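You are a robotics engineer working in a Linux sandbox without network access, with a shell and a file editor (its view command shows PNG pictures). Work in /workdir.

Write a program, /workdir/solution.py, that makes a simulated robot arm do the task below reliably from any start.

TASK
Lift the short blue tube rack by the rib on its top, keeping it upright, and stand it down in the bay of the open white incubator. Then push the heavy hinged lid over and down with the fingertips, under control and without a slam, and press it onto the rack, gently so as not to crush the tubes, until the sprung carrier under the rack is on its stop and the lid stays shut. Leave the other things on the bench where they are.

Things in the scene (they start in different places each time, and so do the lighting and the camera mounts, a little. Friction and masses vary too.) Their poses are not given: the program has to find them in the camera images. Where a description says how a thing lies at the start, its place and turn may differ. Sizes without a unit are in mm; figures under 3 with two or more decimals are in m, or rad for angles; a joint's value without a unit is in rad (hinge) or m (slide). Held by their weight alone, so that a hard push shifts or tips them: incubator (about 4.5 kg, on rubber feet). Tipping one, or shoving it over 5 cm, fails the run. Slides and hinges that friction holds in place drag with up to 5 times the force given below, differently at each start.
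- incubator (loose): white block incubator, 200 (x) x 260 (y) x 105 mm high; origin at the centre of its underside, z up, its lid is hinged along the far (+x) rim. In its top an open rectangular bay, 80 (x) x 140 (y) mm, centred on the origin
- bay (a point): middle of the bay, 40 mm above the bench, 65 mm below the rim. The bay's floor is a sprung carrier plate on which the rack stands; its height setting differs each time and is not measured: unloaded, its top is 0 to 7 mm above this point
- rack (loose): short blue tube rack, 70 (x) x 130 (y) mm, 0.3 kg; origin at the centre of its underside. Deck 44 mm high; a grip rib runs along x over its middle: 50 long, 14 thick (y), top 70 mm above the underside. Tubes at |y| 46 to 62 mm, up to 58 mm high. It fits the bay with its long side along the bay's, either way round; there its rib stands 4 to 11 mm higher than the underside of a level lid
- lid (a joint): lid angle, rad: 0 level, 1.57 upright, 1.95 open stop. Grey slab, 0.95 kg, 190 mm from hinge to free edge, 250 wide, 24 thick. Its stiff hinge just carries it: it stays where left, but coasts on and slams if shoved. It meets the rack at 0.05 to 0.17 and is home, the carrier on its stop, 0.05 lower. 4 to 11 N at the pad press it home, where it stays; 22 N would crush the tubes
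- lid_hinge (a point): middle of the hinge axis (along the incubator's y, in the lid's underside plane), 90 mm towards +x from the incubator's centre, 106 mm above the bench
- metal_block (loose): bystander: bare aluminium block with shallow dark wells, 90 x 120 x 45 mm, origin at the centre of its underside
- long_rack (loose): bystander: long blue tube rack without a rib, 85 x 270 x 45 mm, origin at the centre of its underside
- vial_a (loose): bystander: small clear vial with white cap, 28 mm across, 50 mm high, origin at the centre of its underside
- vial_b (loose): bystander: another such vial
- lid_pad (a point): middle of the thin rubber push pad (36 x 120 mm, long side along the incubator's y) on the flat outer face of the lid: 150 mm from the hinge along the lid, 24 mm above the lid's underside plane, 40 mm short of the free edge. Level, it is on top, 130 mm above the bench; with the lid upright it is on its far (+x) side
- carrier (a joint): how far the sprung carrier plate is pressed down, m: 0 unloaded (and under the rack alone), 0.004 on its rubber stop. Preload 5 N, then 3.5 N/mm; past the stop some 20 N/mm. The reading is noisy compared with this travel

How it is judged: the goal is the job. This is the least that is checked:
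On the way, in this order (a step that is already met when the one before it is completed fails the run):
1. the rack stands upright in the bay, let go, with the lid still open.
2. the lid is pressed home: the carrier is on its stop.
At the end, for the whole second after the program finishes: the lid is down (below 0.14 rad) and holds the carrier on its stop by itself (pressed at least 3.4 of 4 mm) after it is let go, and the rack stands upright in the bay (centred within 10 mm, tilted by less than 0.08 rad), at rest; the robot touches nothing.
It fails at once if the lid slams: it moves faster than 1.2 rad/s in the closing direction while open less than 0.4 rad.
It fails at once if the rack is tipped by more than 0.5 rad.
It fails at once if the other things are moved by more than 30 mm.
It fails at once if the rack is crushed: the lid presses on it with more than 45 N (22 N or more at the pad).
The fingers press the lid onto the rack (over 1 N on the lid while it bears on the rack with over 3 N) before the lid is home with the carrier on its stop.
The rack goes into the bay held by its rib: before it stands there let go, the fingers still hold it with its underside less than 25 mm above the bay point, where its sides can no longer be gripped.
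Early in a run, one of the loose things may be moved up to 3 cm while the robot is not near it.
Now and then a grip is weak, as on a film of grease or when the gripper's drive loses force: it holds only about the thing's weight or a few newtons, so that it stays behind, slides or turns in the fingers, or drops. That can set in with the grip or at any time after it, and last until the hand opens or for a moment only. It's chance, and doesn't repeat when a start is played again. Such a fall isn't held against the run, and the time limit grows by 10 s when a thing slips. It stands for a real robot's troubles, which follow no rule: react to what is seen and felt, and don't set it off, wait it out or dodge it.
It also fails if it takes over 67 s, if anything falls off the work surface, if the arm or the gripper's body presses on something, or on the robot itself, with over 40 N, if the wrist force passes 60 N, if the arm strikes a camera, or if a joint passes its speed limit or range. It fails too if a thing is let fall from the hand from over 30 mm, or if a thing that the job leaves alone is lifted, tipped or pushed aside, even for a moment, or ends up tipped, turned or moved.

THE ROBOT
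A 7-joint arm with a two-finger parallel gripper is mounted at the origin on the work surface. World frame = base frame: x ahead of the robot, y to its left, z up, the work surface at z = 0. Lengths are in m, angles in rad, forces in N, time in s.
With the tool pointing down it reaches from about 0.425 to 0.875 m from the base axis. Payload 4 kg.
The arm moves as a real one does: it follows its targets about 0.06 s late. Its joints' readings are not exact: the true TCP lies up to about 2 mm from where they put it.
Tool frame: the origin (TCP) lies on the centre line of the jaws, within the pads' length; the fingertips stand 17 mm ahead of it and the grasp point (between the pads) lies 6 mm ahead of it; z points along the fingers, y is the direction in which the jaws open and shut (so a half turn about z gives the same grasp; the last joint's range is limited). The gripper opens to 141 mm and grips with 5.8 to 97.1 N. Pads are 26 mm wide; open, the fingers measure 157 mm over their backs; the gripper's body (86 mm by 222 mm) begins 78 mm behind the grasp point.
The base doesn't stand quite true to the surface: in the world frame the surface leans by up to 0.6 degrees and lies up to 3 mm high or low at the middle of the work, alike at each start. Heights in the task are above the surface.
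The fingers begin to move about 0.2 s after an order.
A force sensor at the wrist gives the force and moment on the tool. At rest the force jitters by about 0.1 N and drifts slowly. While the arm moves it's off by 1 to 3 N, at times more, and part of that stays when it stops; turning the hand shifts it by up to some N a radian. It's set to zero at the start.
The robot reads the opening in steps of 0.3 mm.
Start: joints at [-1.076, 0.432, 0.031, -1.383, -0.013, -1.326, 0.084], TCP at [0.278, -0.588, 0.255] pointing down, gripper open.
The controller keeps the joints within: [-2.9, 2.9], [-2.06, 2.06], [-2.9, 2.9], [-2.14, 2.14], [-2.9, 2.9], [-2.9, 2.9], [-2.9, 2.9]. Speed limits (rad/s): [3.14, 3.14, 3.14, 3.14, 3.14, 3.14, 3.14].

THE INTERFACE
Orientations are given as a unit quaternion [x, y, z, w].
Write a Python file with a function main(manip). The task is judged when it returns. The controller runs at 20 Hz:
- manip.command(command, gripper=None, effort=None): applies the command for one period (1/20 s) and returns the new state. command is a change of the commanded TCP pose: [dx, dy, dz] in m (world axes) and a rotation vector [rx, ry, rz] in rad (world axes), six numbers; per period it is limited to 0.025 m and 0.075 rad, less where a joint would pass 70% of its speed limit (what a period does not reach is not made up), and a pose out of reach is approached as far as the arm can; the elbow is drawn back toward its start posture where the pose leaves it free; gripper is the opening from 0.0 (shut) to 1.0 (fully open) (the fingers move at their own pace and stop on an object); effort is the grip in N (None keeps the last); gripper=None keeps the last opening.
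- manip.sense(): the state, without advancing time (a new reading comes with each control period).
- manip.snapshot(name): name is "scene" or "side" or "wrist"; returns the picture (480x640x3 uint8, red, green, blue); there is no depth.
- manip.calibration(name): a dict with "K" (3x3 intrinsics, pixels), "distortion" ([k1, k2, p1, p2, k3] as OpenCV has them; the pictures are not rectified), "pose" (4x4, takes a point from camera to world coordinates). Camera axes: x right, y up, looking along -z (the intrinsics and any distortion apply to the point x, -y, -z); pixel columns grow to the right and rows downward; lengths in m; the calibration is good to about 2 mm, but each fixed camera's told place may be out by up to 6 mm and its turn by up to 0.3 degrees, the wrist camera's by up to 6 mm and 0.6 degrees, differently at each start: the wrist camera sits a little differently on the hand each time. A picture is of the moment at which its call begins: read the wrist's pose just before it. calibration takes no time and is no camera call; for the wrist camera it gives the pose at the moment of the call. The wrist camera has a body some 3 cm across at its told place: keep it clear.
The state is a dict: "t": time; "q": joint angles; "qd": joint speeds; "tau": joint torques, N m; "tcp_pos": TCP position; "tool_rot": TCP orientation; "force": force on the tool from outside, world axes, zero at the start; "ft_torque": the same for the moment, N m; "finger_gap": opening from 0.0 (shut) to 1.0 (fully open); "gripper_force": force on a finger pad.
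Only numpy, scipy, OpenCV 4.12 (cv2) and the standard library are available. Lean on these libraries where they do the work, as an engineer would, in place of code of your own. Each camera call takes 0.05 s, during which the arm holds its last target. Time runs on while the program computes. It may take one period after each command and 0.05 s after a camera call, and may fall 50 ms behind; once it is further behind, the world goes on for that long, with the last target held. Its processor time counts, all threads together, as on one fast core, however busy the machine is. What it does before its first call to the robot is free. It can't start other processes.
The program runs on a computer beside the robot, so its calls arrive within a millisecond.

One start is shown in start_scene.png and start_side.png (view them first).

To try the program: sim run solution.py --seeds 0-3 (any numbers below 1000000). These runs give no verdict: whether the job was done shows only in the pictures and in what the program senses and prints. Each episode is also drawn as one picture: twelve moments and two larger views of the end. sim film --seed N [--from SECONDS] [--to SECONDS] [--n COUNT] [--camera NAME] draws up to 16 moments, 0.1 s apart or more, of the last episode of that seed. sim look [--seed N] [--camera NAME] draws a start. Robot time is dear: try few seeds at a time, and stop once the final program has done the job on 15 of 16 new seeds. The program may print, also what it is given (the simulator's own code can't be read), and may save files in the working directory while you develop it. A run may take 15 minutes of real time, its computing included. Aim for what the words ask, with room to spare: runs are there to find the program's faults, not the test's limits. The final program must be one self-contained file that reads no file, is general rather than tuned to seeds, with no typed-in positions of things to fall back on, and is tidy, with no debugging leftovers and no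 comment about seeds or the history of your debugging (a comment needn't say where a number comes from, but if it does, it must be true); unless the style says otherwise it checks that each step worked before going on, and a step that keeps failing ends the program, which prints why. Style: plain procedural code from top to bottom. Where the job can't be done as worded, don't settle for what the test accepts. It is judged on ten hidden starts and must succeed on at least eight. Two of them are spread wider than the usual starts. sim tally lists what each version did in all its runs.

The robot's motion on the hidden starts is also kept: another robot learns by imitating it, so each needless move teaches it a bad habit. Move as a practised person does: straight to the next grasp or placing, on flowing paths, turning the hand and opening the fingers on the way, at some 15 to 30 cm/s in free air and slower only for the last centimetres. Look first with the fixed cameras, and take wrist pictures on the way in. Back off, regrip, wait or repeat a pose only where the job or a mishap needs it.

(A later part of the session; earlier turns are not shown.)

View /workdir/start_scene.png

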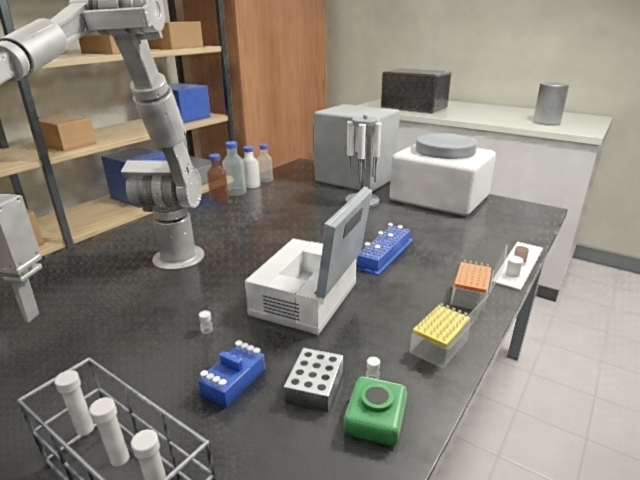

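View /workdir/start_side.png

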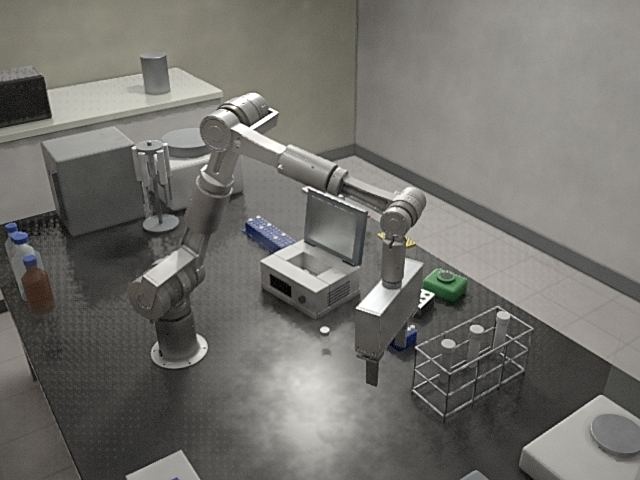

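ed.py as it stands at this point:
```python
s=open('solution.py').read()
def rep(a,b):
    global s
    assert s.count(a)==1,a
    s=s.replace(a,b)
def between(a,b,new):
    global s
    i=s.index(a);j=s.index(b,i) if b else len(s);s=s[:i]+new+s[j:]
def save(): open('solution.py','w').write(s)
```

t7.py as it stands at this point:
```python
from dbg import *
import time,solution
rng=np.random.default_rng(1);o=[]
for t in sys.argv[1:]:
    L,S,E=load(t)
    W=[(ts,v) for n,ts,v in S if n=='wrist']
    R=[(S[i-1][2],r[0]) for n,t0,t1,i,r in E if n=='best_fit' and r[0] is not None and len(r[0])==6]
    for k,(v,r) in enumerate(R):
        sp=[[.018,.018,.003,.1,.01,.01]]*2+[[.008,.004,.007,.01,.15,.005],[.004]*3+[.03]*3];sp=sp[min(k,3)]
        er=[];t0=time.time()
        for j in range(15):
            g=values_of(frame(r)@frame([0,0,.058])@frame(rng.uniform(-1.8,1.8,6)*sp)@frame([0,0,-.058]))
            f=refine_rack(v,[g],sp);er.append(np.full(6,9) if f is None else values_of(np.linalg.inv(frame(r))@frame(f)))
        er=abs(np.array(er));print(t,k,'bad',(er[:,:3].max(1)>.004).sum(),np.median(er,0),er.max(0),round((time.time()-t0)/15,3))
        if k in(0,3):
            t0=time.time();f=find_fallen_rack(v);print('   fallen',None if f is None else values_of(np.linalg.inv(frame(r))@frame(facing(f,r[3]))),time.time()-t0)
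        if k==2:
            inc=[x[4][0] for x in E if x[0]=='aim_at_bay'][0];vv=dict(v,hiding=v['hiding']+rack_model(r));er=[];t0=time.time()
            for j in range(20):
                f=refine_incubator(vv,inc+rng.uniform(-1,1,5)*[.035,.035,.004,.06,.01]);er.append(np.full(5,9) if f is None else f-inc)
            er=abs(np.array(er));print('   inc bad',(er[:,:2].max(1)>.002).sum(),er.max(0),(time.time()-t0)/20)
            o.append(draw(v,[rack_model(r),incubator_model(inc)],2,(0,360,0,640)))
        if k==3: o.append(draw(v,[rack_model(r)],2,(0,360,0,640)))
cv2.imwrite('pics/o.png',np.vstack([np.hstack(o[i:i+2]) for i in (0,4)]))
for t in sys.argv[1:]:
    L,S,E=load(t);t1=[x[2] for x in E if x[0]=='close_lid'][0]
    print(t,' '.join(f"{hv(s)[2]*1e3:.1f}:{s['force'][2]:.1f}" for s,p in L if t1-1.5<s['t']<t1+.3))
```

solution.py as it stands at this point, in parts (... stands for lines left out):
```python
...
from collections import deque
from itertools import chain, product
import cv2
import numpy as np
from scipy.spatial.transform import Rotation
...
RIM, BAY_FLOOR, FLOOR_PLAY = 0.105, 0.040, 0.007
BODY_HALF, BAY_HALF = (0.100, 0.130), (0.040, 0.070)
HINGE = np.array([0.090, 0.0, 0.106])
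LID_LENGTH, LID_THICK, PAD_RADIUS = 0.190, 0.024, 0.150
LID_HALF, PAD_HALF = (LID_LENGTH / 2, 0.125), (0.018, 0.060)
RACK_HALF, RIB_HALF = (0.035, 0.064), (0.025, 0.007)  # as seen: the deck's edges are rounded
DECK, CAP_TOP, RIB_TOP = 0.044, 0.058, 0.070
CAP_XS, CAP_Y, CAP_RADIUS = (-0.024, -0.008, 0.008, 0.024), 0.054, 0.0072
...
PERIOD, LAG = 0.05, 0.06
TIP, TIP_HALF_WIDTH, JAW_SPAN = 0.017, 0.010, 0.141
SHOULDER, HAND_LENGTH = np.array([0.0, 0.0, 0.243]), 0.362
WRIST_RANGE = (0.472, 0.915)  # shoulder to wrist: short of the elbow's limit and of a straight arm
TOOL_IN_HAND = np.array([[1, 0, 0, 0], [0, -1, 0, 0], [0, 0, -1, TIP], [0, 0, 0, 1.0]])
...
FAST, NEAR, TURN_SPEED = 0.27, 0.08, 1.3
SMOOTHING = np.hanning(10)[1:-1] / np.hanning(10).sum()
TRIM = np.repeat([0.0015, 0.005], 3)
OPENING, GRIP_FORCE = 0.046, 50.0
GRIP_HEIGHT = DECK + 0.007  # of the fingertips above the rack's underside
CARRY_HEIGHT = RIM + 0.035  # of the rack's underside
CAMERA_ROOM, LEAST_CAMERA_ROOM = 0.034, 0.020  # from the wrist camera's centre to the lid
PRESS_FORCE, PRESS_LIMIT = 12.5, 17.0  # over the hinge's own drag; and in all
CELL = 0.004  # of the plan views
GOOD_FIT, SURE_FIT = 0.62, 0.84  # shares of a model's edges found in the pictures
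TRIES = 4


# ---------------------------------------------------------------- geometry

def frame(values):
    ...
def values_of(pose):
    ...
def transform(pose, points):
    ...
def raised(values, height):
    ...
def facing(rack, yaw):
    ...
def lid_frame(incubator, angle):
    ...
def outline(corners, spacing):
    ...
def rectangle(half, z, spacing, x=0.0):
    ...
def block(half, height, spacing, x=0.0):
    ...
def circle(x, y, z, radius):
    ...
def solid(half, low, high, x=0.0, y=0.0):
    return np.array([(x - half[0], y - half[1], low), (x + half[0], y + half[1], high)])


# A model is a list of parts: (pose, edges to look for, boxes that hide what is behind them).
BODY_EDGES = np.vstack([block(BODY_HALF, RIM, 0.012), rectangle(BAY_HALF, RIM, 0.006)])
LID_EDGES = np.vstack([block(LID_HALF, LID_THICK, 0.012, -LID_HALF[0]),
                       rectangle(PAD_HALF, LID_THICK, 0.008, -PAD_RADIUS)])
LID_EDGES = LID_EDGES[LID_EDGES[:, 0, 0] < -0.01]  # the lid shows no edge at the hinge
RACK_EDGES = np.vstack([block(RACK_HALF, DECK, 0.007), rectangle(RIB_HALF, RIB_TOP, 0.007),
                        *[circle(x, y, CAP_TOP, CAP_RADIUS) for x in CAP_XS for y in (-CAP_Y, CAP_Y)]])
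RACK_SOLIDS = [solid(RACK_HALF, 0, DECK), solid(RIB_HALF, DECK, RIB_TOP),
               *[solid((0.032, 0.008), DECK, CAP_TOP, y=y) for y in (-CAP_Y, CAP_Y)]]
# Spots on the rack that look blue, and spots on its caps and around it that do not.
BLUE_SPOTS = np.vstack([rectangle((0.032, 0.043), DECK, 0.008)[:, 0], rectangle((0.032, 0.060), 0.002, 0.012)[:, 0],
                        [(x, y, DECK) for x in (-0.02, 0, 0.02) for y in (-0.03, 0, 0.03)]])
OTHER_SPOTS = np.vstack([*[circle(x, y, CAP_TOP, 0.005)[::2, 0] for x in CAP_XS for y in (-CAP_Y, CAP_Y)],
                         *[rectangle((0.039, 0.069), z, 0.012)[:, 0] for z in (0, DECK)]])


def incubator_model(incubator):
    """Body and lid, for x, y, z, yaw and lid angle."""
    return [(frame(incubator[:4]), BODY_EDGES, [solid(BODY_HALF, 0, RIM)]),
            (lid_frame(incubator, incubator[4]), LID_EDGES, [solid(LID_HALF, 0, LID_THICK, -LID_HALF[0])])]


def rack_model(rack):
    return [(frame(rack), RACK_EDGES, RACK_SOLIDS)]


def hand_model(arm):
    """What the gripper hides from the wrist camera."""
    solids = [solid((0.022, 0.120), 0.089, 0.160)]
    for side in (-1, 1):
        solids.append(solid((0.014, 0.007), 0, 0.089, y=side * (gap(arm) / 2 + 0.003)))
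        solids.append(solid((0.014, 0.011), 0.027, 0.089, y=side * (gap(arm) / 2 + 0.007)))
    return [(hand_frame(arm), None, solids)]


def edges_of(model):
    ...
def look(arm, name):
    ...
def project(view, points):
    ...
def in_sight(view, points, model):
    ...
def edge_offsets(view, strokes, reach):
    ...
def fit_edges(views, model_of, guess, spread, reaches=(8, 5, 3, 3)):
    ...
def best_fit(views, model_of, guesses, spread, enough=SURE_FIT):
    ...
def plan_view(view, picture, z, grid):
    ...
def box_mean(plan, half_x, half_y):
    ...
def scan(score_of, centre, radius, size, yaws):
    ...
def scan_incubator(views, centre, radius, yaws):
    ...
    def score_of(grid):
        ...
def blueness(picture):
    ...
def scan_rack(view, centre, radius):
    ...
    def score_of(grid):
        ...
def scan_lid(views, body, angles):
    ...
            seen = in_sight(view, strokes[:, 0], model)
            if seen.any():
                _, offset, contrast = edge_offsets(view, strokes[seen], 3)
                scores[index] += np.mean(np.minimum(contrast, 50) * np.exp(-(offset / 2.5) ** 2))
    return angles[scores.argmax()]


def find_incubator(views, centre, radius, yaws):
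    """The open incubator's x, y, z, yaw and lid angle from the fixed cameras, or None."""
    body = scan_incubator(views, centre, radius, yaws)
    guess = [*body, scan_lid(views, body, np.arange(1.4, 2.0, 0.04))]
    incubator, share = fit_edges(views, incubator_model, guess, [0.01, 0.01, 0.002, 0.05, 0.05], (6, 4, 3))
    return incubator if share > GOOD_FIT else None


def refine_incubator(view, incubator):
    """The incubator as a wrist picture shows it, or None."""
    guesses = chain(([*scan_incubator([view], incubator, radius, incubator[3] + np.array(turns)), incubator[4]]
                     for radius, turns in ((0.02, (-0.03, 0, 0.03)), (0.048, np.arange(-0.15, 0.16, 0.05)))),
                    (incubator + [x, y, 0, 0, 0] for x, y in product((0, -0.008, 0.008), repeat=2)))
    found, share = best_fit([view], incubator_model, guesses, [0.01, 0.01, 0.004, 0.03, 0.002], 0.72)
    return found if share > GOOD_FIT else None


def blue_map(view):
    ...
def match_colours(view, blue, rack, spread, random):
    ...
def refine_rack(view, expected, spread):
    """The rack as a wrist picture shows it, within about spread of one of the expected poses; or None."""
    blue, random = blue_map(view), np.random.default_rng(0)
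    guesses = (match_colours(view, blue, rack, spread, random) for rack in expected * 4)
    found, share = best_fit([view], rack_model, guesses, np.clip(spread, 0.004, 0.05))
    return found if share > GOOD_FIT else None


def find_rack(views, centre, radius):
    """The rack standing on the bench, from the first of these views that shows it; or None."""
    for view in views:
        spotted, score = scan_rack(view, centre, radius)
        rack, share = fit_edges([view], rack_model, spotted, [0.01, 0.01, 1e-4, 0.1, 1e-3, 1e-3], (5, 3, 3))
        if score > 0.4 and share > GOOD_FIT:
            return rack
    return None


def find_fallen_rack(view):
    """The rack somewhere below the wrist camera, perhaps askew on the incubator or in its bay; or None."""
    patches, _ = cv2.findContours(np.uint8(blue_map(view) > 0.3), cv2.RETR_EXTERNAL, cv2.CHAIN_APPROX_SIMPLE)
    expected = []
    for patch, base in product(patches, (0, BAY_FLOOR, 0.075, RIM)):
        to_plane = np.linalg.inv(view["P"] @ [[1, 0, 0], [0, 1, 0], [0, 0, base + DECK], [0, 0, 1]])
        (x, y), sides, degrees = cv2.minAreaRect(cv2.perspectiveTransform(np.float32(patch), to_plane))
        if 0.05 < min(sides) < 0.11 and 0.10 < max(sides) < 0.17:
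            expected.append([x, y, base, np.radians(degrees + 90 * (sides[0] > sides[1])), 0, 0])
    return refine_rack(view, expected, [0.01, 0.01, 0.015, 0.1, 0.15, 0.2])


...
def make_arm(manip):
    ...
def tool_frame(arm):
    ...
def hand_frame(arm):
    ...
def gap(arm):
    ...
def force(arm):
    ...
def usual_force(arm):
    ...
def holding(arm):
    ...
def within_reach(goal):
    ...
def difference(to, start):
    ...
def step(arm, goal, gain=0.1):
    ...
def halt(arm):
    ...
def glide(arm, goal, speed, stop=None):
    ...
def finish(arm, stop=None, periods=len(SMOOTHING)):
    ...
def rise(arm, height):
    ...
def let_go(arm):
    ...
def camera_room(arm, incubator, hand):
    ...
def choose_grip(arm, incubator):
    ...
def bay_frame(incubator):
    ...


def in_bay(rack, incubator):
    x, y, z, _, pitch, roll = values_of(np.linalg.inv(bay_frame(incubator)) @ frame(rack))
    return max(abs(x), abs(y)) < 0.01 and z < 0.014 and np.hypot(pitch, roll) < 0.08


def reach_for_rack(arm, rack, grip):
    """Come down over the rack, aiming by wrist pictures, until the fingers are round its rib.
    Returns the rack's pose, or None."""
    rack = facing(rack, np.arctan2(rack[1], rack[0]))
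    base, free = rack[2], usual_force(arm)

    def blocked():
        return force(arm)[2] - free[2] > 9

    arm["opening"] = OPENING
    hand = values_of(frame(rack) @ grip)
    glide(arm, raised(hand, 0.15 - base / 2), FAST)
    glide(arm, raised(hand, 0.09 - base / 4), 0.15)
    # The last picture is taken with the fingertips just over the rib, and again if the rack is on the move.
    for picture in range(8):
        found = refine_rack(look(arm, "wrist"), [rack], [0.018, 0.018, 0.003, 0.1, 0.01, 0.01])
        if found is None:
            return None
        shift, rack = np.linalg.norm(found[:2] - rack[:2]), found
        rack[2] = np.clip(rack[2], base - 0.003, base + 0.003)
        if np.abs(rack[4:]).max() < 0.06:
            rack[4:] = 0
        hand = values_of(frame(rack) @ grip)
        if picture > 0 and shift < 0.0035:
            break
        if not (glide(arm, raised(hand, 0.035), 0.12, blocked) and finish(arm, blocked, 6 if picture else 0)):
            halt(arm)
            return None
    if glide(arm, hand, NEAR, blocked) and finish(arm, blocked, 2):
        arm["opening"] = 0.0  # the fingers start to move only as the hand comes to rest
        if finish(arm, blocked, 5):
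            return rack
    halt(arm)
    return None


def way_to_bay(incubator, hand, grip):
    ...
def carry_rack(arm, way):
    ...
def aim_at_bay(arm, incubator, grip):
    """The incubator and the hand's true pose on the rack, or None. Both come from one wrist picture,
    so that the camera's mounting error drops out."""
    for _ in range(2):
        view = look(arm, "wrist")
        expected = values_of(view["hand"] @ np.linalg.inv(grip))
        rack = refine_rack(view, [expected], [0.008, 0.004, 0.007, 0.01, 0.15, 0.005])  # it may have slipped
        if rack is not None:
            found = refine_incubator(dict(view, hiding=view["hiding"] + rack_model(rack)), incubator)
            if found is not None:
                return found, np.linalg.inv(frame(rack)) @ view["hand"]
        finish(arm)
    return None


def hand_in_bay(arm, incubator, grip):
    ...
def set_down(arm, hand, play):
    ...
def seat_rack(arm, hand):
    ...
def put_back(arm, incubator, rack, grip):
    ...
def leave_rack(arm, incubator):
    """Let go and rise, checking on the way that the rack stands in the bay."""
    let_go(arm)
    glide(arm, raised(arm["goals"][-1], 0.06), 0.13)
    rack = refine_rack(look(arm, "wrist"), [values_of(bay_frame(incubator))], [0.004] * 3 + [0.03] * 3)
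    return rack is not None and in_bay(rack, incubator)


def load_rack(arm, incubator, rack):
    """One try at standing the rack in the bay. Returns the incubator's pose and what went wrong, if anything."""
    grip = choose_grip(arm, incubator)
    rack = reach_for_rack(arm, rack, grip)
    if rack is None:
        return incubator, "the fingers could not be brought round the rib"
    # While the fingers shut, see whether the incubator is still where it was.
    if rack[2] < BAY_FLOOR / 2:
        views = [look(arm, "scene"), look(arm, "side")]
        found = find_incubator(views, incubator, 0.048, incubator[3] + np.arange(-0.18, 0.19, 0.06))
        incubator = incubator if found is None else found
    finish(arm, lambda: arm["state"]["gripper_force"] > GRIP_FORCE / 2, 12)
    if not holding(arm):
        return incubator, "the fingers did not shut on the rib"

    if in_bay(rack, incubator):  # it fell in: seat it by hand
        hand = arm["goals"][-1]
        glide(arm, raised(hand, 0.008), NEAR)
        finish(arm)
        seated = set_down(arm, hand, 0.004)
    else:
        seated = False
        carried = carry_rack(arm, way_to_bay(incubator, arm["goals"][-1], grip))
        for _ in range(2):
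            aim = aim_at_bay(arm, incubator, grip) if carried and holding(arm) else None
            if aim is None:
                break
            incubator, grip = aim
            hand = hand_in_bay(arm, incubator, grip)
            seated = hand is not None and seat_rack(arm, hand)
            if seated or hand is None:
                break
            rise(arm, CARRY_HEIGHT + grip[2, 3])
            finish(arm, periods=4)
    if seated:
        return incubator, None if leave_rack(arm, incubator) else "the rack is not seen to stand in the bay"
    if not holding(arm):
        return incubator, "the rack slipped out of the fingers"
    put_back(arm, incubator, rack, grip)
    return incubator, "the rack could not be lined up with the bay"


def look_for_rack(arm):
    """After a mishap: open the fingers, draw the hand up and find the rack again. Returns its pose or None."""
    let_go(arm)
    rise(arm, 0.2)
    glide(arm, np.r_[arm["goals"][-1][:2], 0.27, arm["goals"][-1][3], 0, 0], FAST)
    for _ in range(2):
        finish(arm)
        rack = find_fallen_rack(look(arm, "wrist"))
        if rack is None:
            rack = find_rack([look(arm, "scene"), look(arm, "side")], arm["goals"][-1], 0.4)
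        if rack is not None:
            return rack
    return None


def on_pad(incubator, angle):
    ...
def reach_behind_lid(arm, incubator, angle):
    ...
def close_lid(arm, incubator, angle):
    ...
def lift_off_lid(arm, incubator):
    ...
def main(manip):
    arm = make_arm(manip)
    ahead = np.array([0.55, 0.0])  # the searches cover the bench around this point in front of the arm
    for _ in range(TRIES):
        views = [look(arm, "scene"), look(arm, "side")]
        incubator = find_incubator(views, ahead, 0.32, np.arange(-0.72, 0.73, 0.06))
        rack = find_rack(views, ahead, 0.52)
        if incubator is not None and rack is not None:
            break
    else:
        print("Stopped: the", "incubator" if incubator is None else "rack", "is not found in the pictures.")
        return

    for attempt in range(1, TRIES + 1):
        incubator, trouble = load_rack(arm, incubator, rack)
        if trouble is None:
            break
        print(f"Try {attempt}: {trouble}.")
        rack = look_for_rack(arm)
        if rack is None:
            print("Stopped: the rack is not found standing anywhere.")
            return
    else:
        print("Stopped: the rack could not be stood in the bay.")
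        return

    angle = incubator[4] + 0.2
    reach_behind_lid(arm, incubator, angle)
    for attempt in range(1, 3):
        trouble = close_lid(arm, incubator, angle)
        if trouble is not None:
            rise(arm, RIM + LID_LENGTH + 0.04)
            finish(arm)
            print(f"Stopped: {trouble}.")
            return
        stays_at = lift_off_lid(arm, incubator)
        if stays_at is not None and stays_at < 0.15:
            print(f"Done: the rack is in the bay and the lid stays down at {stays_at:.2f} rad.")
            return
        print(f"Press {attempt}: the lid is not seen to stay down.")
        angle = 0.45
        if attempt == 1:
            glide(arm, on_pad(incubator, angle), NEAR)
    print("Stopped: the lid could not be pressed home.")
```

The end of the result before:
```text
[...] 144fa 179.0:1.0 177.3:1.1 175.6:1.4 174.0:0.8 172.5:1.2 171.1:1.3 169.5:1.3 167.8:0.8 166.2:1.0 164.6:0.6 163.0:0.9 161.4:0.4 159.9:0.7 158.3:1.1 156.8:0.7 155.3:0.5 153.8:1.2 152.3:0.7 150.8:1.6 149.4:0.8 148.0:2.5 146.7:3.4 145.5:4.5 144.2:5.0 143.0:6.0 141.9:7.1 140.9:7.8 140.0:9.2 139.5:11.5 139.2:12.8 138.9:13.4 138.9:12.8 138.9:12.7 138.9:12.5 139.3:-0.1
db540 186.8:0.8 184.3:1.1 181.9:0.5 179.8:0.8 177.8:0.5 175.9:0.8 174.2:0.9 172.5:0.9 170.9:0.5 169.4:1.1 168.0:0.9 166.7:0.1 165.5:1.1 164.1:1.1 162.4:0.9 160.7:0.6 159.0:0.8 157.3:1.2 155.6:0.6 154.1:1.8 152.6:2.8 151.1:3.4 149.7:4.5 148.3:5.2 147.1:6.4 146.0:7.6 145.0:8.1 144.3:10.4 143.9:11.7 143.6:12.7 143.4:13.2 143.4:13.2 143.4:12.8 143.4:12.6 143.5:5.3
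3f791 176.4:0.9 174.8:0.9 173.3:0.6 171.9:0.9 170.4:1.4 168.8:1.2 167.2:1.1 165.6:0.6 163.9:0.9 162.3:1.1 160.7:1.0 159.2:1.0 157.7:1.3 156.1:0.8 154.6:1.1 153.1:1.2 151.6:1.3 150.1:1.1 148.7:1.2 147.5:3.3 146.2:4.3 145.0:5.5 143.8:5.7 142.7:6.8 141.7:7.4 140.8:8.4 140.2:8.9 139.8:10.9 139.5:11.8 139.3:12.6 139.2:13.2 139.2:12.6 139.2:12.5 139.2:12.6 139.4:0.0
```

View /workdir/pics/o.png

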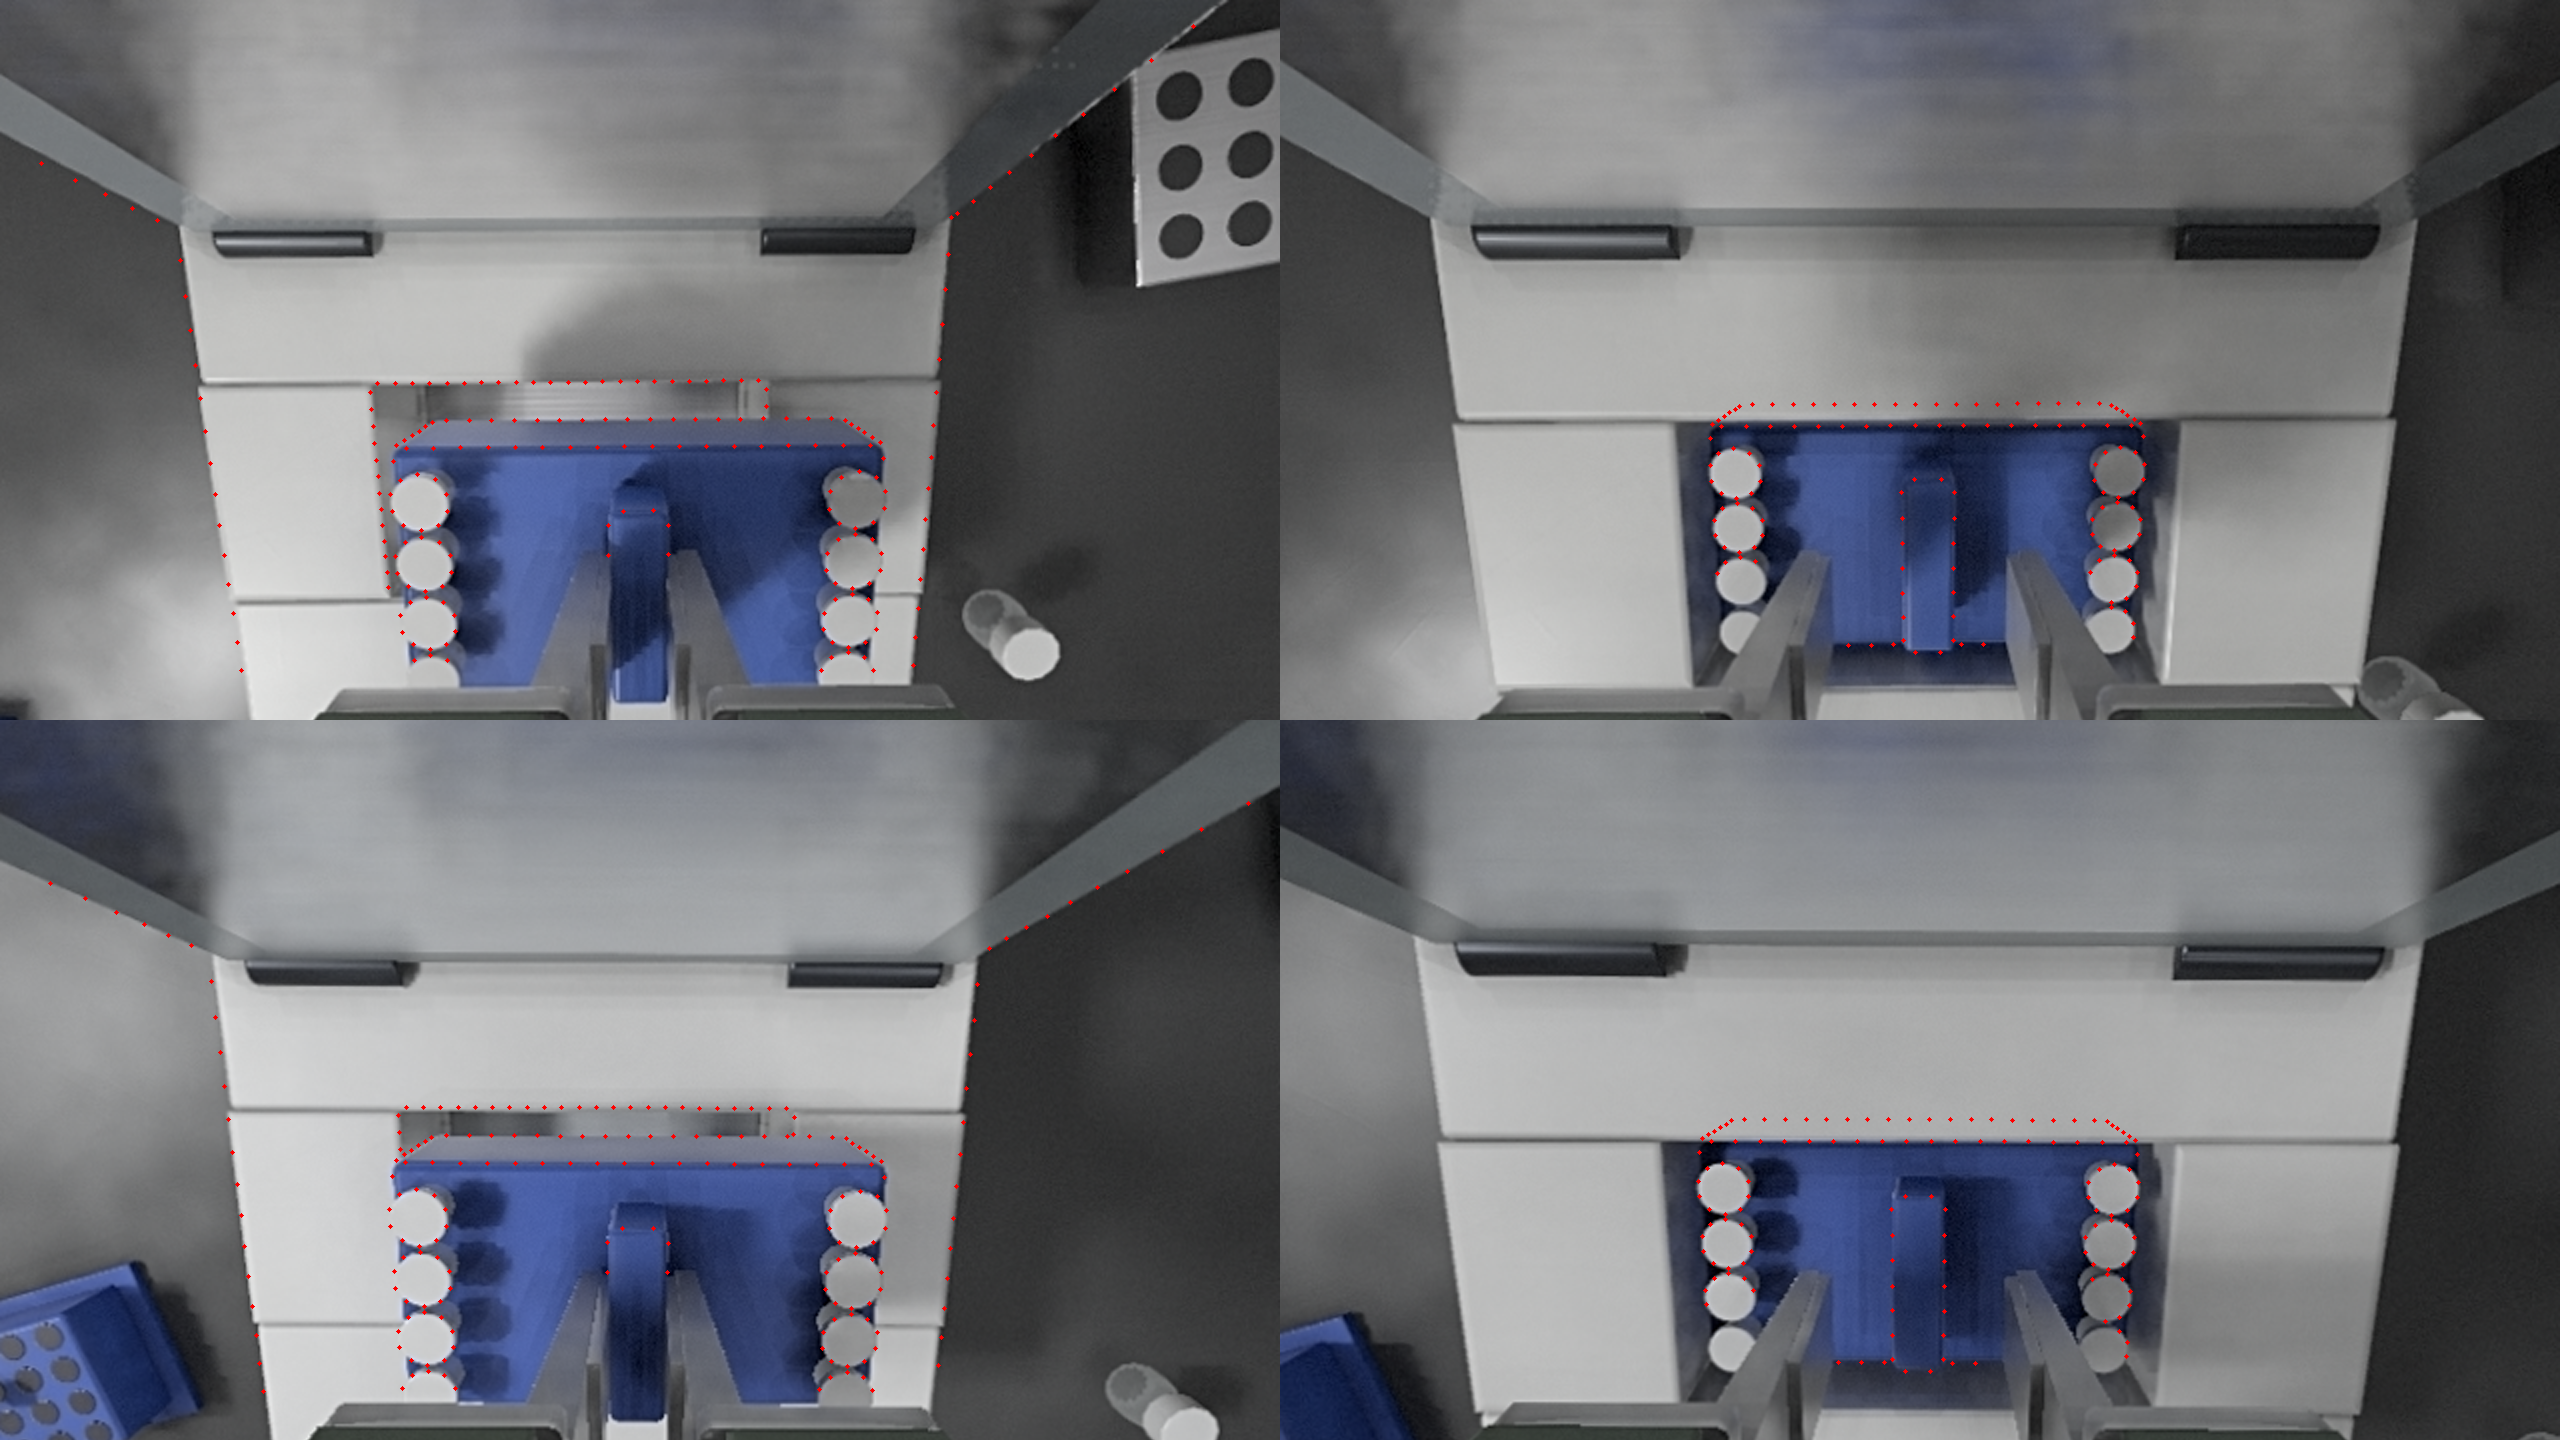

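```bash
cd /workdir; python3 - <<'E'
from ed import *
between("# Spots on the rack","def incubator_model",'''SEAM_EDGES = np.vstack([outline([(i * BAY_HALF[0], j * BAY_HALF[1], RIM), (i * BAY_HALF[0], j * BODY_HALF[1], RIM)], 0.008)
                        for i, j in product((-1, 1), repeat=2)])
# Spots on the rack that look blue, and spots on its caps and around it that do not.
BLUE_SPOTS = np.vstack([rectangle((0.032, 0.043), DECK, 0.007)[:, 0],
                        [(x, y, DECK) for x in (-0.02, 0, 0.02) for y in (-0.03, 0, 0.03)]])
OTHER_SPOTS = np.vstack([*[circle(x, y, CAP_TOP, 0.005)[::2, 0] for x in CAP_XS for y in (-CAP_Y, CAP_Y)],
                         rectangle((0.045, 0.069), DECK, 0.012)[:, 0]])


''')
between("def refine_incubator","def find_rack",'''def blank_hidden(view, plane):
    """Zero this map of the picture where the hand, or what it holds, is in the way; and soften it."""
    for pose, _, solids in view["hiding"]:
        for box in solids:
            corners = project(view, transform(pose, list(product(*box.T))))
            cv2.fillConvexPoly(plane, cv2.convexHull(np.int32(corners)), 0)
    return cv2.GaussianBlur(plane, (0, 0), 2)


def match_edges(view, incubator, radius, turns):
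    """The incubator, shifted and turned so that its edges and seams lie best on edges in the picture."""
    shade = cv2.GaussianBlur(np.log(np.float32(view["picture"][..., 1]) + 15), (0, 0), 1)
    slopes = [blank_hidden(view, np.tanh(2 * np.abs(cv2.Sobel(shade, -1, i, 1 - i)))) for i in (1, 0)]
    slopes = cv2.merge([slopes[0] - slopes[1] / 2, slopes[1] - slopes[0] / 2])
    steps = np.arange(-radius, radius + 1e-6, 0.003)
    shifts = np.float32(list(product(steps, steps, [0])))
    best = None, -np.inf
    for turn in turns:
        model = incubator_model(incubator + [0, 0, 0, turn, 0])
        strokes = np.vstack([edges_of(model), transform(model[0][0], SEAM_EDGES)])
        strokes = strokes[in_sight(dict(view, hiding=[]), strokes[:, 0], model)]
        normals = np.abs(np.diff(project(view, strokes), axis=1)[:, 0, ::-1])
        normals /= np.linalg.norm(normals, axis=1, keepdims=True)
        pixels = project(dict(view, P=np.float32(view["P"])), np.float32(strokes[:, 0]) + shifts[:, None])
        scores = np.tensordot(cv2.remap(slopes, pixels, None, cv2.INTER_LINEAR), normals, 2)
        if scores.max() > best[1]:
            best = incubator + [*shifts[scores.argmax()], turn, 0], scores.max()
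    return best[0]


def refine_incubator(view, incubator):
    """The incubator as a wrist picture shows it, or None. The wider search is made only if it is needed."""
    guesses = (match_edges(view, incubator, radius, turns)
               for radius, turns in ((0.024, (-0.02, 0, 0.02)), (0.051, np.arange(-0.15, 0.16, 0.03))))
    found, share = best_fit([view], incubator_model, guesses, [0.01, 0.01, 0.004, 0.03, 0.01], 0.7)
    return found if share > GOOD_FIT else None


def match_colours(view, blue, rack, pitch, spread):
    """The pose around this one, at this added pitch, that best explains where the picture is blue.
    It is found by a narrowing random search."""
    pivot = frame([0, 0, CAP_TOP])
    centre = frame(rack) @ pivot
    local = dict(view, P=np.float32(view["P"] @ centre))
    spots = np.float32(np.vstack([BLUE_SPOTS, OTHER_SPOTS]) - pivot[:3, 3])
    signs = np.repeat([1, -1], [len(BLUE_SPOTS), len(OTHER_SPOTS)])
    best = np.array([[0, 0, 0, 0, pitch, 0]])
    for scale in (1, 0.5, 0.25, 0.15, 0.08):
        jitter = RANDOM.normal(0, spread, (300, 6)) * [1, 1, 1, 1, 0, 1]
        moves = np.vstack([best, RANDOM.choice(best, 300) + scale * jitter])
        turns = np.float32(Rotation.from_euler("ZYX", moves[:, 3:]).as_matrix())
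        pixels = project(local, spots @ turns.transpose(0, 2, 1) + np.float32(moves[:, None, :3]))
        best = moves[np.argsort(-cv2.remap(blue, pixels, None, cv2.INTER_LINEAR) @ signs)[:8]]
    return values_of(centre @ frame(best[0]) @ np.linalg.inv(pivot))


def refine_rack(view, expected, spread, pitches=(0, 0)):
    """The rack as a wrist picture shows it, within about spread of one of the expected poses; or None."""
    blue = blank_hidden(view, 2 * blueness(view["picture"]) - 1)
    guesses = (match_colours(view, blue, rack, pitch, spread) for pitch, rack in product(pitches, expected))
    found, share = best_fit([view], rack_model, guesses, spread)
    return found if share > GOOD_FIT else None


''')
rep("TRIES = 4\n","PITCHES = (0, 0.08, -0.08, 0.16, -0.16, 0.25, -0.25, 0.35, -0.35)  # tried for a rack that may have turned\nRANDOM = np.random.default_rng(0)\nTRIES = 4\n")
rep("np.uint8(blue_map(view) > 0.3)",'np.uint8(blank_hidden(view, blueness(view["picture"])) > 0.6)')
rep("[0.01, 0.01, 0.015, 0.1, 0.15, 0.2])","[0.01, 0.01, 0.015, 0.1, 0.02, 0.2], PITCHES)")
rep("[0.008, 0.004, 0.007, 0.01, 0.15, 0.005])  # it may have slipped","[0.008, 0.004, 0.007, 0.01, 0.04, 0.005], PITCHES)")
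rep("0.1, 0.01, 0.01])","0.1, 0.005, 0.005])")
rep('''    rack = refine_rack(look(arm, "wrist"), [values_of(bay_frame(incubator))], [0.004] * 3 + [0.03] * 3)
''','''    view = look(arm, "wrist")
    rack = refine_rack(view, [values_of(bay_frame(incubator))], [0.004, 0.004, 0.004, 0.03, 0.005, 0.03])
''')
save()
t=open('t7.py').read()
t=t.replace("[[.018,.018,.003,.1,.01,.01]]*2+[[.008,.004,.007,.01,.15,.005],[.004]*3+[.03]*3]","[[.018,.018,.003,.1,.005,.005]]*2+[[.008,.004,.007,.01,.04,.005],[.004]*3+[.03,.005,.03]]")
t=t.replace("rng.uniform(-1.8,1.8,6)*sp)","rng.uniform(-1.8,1.8,6)*sp*[1,1,1,1,4.5 if k==2 else 1,1])").replace("refine_rack(v,[g],sp)","refine_rack(v,[g],sp,PITCHES if k==2 else (0,0))")
t=t[:t.index("for t in sys.argv[1:]:\n    L,S,E=load(t);t1")]
open('t7.py','w').write(t)
E
OMP_NUM_THREADS=1 python3 t7.py 83c83 144fa db540 3f791
```

```text
83c83 0 bad 0 [0.0002 0.0002 0.0001 0.001  0.0038 0.0073] [0.0004 0.0006 0.0004 0.0029 0.0093 0.0122] 0.024
   fallen [ 0.0007  0.0014  0.0002 -0.0066 -0.0075  0.0316] 0.054392099380493164
83c83 1 bad 0 [0.0001 0.0002 0.0002 0.0012 0.0032 0.0055] [0.0003 0.0006 0.0004 0.0028 0.0092 0.0164] 0.028
83c83 2 bad 0 [0.     0.0002 0.     0.0014 0.0005 0.0046] [0.0001 0.0005 0.     0.0032 0.0012 0.0111] 0.054
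   inc bad 0 [0.0001 0.0004 0.0007 0.0056 0.0183] 0.057544803619384764
83c83 3 bad 0 [0.0003 0.0003 0.0001 0.0022 0.0048 0.0058] [0.0005 0.0027 0.0005 0.0173 0.0101 0.0583] 0.031
   fallen [-0.0094 -0.0022  0.0022  0.023   0.1764 -0.0472] 0.37491655349731445
144fa 0 bad 0 [0.0001 0.0003 0.0003 0.0008 0.0039 0.0055] [0.0003 0.0009 0.0005 0.0024 0.0108 0.0156] 0.021
   fallen [-0.0002  0.0002  0.0002 -0.0005  0.0104  0.0055] 0.021997928619384766
144fa 1 bad 0 [0.0003 0.0003 0.0001 0.0011 0.0063 0.005 ] [0.0004 0.0008 0.0002 0.0035 0.0116 0.0156] 0.022
144fa 2 bad 0 [0.     0.0001 0.     0.001  0.0008 0.0026] [0.0001 0.0007 0.0001 0.004  0.0035 0.015 ] 0.064
   inc bad 0 [0.0001 0.0001 0.0002 0.0046 0.0084] 0.07616007328033447
144fa 3 bad 0 [0.0003 0.0006 0.0001 0.003  0.0061 0.0106] [0.0007 0.0026 0.0005 0.0187 0.0113 0.0619] 0.034
   fallen [-0.0048  0.      0.0016  0.0003  0.1013  0.0033] 0.39501404762268066
db540 0 bad 0 [0.0001 0.0002 0.0001 0.0009 0.0021 0.0038] [0.0002 0.0006 0.0005 0.0017 0.0081 0.0113] 0.017
   fallen [-0.0001 -0.0003  0.0002  0.0006  0.0054 -0.0057] 0.019145965576171875
db540 1 bad 0 [0.0001 0.0002 0.0002 0.0012 0.0025 0.0036] [0.0001 0.0006 0.0003 0.0029 0.006  0.0108] 0.017
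db540 2 bad 0 [0.0001 0.0002 0.0001 0.0012 0.0006 0.0035] [0.0001 0.0006 0.0001 0.0036 0.0021 0.013 ] 0.054
   inc bad 0 [0.0003 0.0001 0.0002 0.0007 0.0062] 0.13249604701995848
db540 3 bad 0 [0.0001 0.0002 0.0001 0.0014 0.0023 0.0048] [0.0005 0.0006 0.0001 0.003  0.0085 0.0113] 0.03
   fallen [ 0.0002  0.0002 -0.     -0.001  -0.004   0.0036] 0.5185985565185547
3f791 0 bad 0 [0.0002 0.0003 0.0001 0.0007 0.0038 0.0052] [0.0005 0.0007 0.0004 0.0027 0.0117 0.0148] 0.033
   fallen [ 0.0042  0.      0.0016 -0.0005 -0.0642 -0.0002] 0.0606837272644043
3f791 1 bad 0 [0.0002 0.0003 0.0001 0.0011 0.0024 0.0064] [0.0003 0.0005 0.0003 0.0018 0.0098 0.0125] 0.019
3f791 2 bad 2 [0.     0.0003 0.     0.0015 0.0004 0.006 ] [0.0065 0.0007 0.0005 0.0034 0.1149 0.0149] 0.071
   inc bad 0 [0.0003 0.0004 0.0011 0.0083 0.015 ] 0.07336879968643188
3f791 3 bad 0 [0.0001 0.0011 0.0004 0.0045 0.0034 0.0235] [0.0002 0.0018 0.0005 0.0078 0.0079 0.0367] 0.017
   fallen [-0.0002  0.0011  0.0003 -0.004   0.0066  0.0229] 0.02174997329711914
```

```bash
cd /workdir; python3 - <<'E'
from ed import *
rep("0.62, 0.84","0.62, 0.87")
rep('''def hand_model''','''def bay_walls(incubator):
    """The long walls of the bay, which hide the foot of a rack that stands in it."""
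    half = ((BODY_HALF[0] - BAY_HALF[0]) / 2, BODY_HALF[1])
    return [(frame(incubator[:4]), np.zeros((0, 2, 3)),
             [solid(half, 0, RIM, x=side * (BAY_HALF[0] + half[0])) for side in (-1, 1)])]


def hand_model''')
rep("def refine_rack(view, expected,","def refine_rack(view, incubator, expected,")
rep("best_fit([view], rack_model, guesses, spread)","best_fit([view], lambda rack: rack_model(rack) + bay_walls(incubator), guesses, spread)")
rep("def find_fallen_rack(view)","def find_fallen_rack(view, incubator)")
rep("refine_rack(view, expected, [0.01","refine_rack(view, incubator, expected, [0.01")
rep('refine_rack(look(arm, "wrist"), [rack]','refine_rack(look(arm, "wrist"), incubator, [rack]')
rep("refine_rack(view, [expected]","refine_rack(view, incubator, [expected]")
rep('''    view = look(arm, "wrist")
    rack = refine_rack(view, [values_of(bay_frame(incubator))], [''','''    expected = values_of(bay_frame(incubator))
    rack = refine_rack(look(arm, "wrist"), incubator, [expected], [''')
rep("def reach_for_rack(arm, rack","def reach_for_rack(arm, incubator, rack")
rep("= reach_for_rack(arm, rack","= reach_for_rack(arm, incubator, rack")
rep("def look_for_rack(arm)","def look_for_rack(arm, incubator)")
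rep("= look_for_rack(arm)","= look_for_rack(arm, incubator)")
rep('find_fallen_rack(look(arm, "wrist"))','find_fallen_rack(look(arm, "wrist"), incubator)')
save()
E
cat > inj.py <<'E'

_I={'done':False,'n':0}
_MODE=MODES
_cg=choose_grip
def _mode(): return _MODE.get(_h.md5(_M[0].calibration('scene')['pose'].tobytes()).hexdigest()[:5])
def _inject(arm):
    m=_mode()
    if not m or m[0]!='drop' or _I['done']: return
    if _I['n']:
        _I['n']+=1
        if _I['n']>4: _I['done']=True
        return
    inc=[e[4] for e in _EV if e[0]=='find_incubator'][-1]
    p=transform(np.linalg.inv(frame(inc[:4])),hand_frame(arm)[:3,3])
    if holding(arm) and arm['opening']==0 and m[1](p): _I['n']=1;arm['opening']=0.03;print('INJECT drop',p)
_rr=reach_for_rack
def reach_for_rack(arm,inc,rack,grip):
    m=_mode()
    if m and m[0]=='turn' and not _I['done']:
        _I['done']=True;print('INJECT turn',m[1]);return _rr(arm,inc,rack,grip@frame(m[1]))
    return _rr(arm,inc,rack,grip)
E
mk(){ (cat solution.py hook.py; echo "MODES=$1"; cat inj.py) > dev.py; }
mk "{'83c83':('drop',lambda p:p[1]>-.3 and p[2]>.15),'144fa':('drop',lambda p:p[1]>-.09),'db540':('drop',lambda p:p[1]>-.02 and p[2]<.175),'3f791':('turn',[.004,0,.007,0,-.25])}"; sim run dev.py --seeds 0-3 | grep -v best_fit
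```

```text
seed 0: ran (20.29 s, 0.24 s of it while the program computed)
  peaks (forces smoothed over 0.04 s; joint_speed as a share of its limit): {'wrist_N': 15.44, 'joint_speed': 0.68}
  printed:
    tag 83c83
     0.10- 0.23 find_incubator [ 0.5329 -0.0131  0.0001 -0.1967  1.8038]
     0.23- 0.29 find_rack [ 0.4111 -0.3745  0.      1.4903 -0.      0.0004]
     0.29- 0.29 choose_grip 0.0
     0.29- 2.99 reach_for_rack [ 0.4234 -0.3753  0.003  -1.6418  0.      0.    ]
     3.09- 3.09 find_incubator [ 0.5307 -0.0152  0.0004 -0.1962  1.8052]
    INJECT drop [-0.0129 -0.2995  0.1714]
     3.24- 4.89 carry_rack False
    Try 1: the rack slipped out of the fingers.
     5.69- 5.69 find_fallen_rack [ 0.4701 -0.2674  0.0019  2.8374 -0.0118 -0.0136]
     5.69- 5.69 choose_grip 0.0
     5.69- 7.74 reach_for_rack [ 0.4697 -0.27    0.0029 -0.3014  0.      0.    ]
     7.84- 7.84 find_incubator [ 0.5284 -0.0162  0.0011 -0.1951  1.8094]
     7.99- 9.99 carry_rack True
     9.99-10.04 aim_at_bay (array([ 0.5291, -0.0196,  0.0034, -0.1932,  1.8203]), array([-0.0012,  0.0028,  0.0504, -0.006 , -0.0135, -0.0055]))
    10.04-10.04 hand_in_bay [ 0.5284 -0.0166  0.0972 -0.1992 -0.0135 -0.0055]
    10.49-11.79 set_down True
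    11.79-12.59 leave_rack True
    14.24-18.09 close_lid None
    18.09-18.99 lift_off_lid 0.07804474161228764
    Done: the rack is in the bay and the lid stays down at 0.08 rad.
seed 1: ran (24.68 s, 2.18 s of it while the program computed)
  peaks (forces smoothed over 0.04 s; joint_speed as a share of its limit): {'wrist_N': 14.11, 'joint_speed': 0.5}
  printed:
    tag 144fa
     0.10- 0.23 find_incubator [ 0.4133  0.1268 -0.0015  0.1795  1.6798]
     0.23- 0.28 find_rack [ 0.4616 -0.3954 -0.      0.376   0.0001  0.0001]
     0.28- 0.28 choose_grip -0.020000000000000018
     0.28- 3.18 reach_for_rack [ 0.4567 -0.3929  0.002   0.3735  0.      0.    ]
     3.28- 3.28 find_incubator [ 0.4131  0.1279 -0.0015  0.1801  1.6796]
    INJECT drop [-0.0004 -0.0818  0.1911]
     3.43- 6.28 carry_rack False
    Try 1: the rack slipped out of the fingers.
     7.08- 8.04 find_fallen_rack None
     8.14- 8.20 find_rack None
     8.65- 9.57 find_fallen_rack [0.3992 0.1309 0.017  0.1594 0.0467 0.2053]
     9.57- 9.57 choose_grip -0.020000000000000018
     9.57-10.22 reach_for_rack None
    Try 2: the fingers could not be brought round the rib.
    11.18-11.18 find_fallen_rack [ 0.4147  0.0939  0.08    0.1848  0.0034 -0.5823]
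    11.18-11.18 choose_grip -0.020000000000000018
    11.18-13.07 reach_for_rack [ 0.4131  0.0914  0.0799  0.1762  0.0209 -0.5903]
    13.32-14.18 carry_rack True
    14.18-14.22 aim_at_bay (array([0.4064, 0.1247, 0.0003, 0.1762, 1.693 ]), array([-0.0015, -0.0026,  0.0507,  0.0005, -0.0189, -0.0056]))
    14.22-14.22 hand_in_bay [ 0.4054  0.1219  0.0945  0.1766 -0.0189 -0.0056]
    14.82-16.12 set_down True
    16.12-16.93 leave_rack True
    18.52-22.48 close_lid None
    22.48-23.38 lift_off_lid 0.03228871813982864
    Done: the rack is in the bay and the lid stays down at 0.03 rad.
seed 2: ran (20.0 s, 0.45 s of it while the program computed)
  peaks (forces smoothed over 0.04 s; joint_speed as a share of its limit): {'wrist_N': 13.74, 'joint_speed': 0.68}
  printed:
    tag db540
     0.10- 0.23 find_incubator [ 0.5453  0.019  -0.0017 -0.1612  1.7536]
     0.23- 0.29 find_rack [ 0.5309 -0.2657  0.      2.435  -0.0001  0.    ]
     0.29- 0.29 choose_grip 0.0
     0.29- 3.54 reach_for_rack [ 0.5277 -0.2678 -0.0005 -0.7085  0.      0.    ]
     3.64- 3.64 find_incubator [ 0.5562  0.0481 -0.0019 -0.1641  1.7496]
     3.79- 5.94 carry_rack True
     5.94- 6.12 aim_at_bay (array([ 0.5522,  0.0333,  0.0007, -0.1669,  1.7537]), array([-0.0005,  0.0025,  0.0501,  0.0047, -0.0142, -0.0052]))
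     6.12- 6.12 hand_in_bay [ 0.5522  0.0358  0.0943 -0.1622 -0.0142 -0.0052]
    INJECT drop [-0.0014 -0.0139  0.1734]
     6.67- 7.02 set_down False
    Try 1: the rack slipped out of the fingers.
     8.17- 8.24 find_fallen_rack [0.5539 0.0311 0.044  2.983  0.0088 0.0037]
     8.24- 8.24 choose_grip 0.0
     8.24- 9.99 reach_for_rack [ 0.5533  0.0311  0.0445 -0.1595  0.      0.    ]
    10.74-11.39 set_down True
    11.39-12.19 leave_rack True
    13.84-17.79 close_lid None
    17.79-18.70 lift_off_lid 0.06387147916243474
    Done: the rack is in the bay and the lid stays down at 0.06 rad.
seed 3: ran (20.68 s, 0.68 s of it while the program computed)
  peaks (forces smoothed over 0.04 s; joint_speed as a share of its limit): {'wrist_N': 14.16, 'joint_speed': 0.43}
  printed:
    tag 3f791
     0.10- 0.23 find_incubator [ 0.4413  0.1114 -0.0023  0.0301  1.6262]
     0.23- 0.32 find_rack [ 0.559  -0.2419 -0.      1.2148 -0.0001  0.0001]
     0.32- 0.32 choose_grip -0.06999999999999984
    INJECT turn [0.004, 0, 0.007, 0, -0.25]
     0.32- 2.97 reach_for_rack None
    Try 1: the fingers could not be brought round the rib.
     4.12- 4.53 find_fallen_rack [ 0.5369 -0.2398  0.0038  1.2285  0.0541  0.0411]
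     4.53- 4.53 choose_grip -0.06999999999999984
     4.53- 6.53 reach_for_rack [ 0.5381 -0.2384  0.003  -1.9263  0.      0.    ]
     6.63- 6.63 find_incubator [ 0.4412  0.1117 -0.0019  0.0305  1.6258]
     6.78- 9.98 carry_rack True
     9.98-10.03 aim_at_bay (array([0.436 , 0.101 , 0.0046, 0.0367, 1.6341]), array([-0.0009,  0.0013,  0.0505, -0.0025, -0.0852, -0.0049]))
    10.03-10.03 hand_in_bay [ 0.4351  0.1022  0.0985  0.0342 -0.0852 -0.0049]
    10.53-12.03 set_down True
    12.03-12.83 leave_rack True
    14.38-18.48 close_lid None
    18.48-19.38 lift_off_lid 0.036111611678937616
    Done: the rack is in the bay and the lid stays down at 0.04 rad.
seed 0 drawn, picture: /workdir/pics/film_23_0.png
seed 1 drawn, picture: /workdir/pics/film_23_1.png
seed 2 drawn, picture: /workdir/pics/film_23_2.png
seed 3 drawn, picture: /workdir/pics/film_23_3.png
4 run
```

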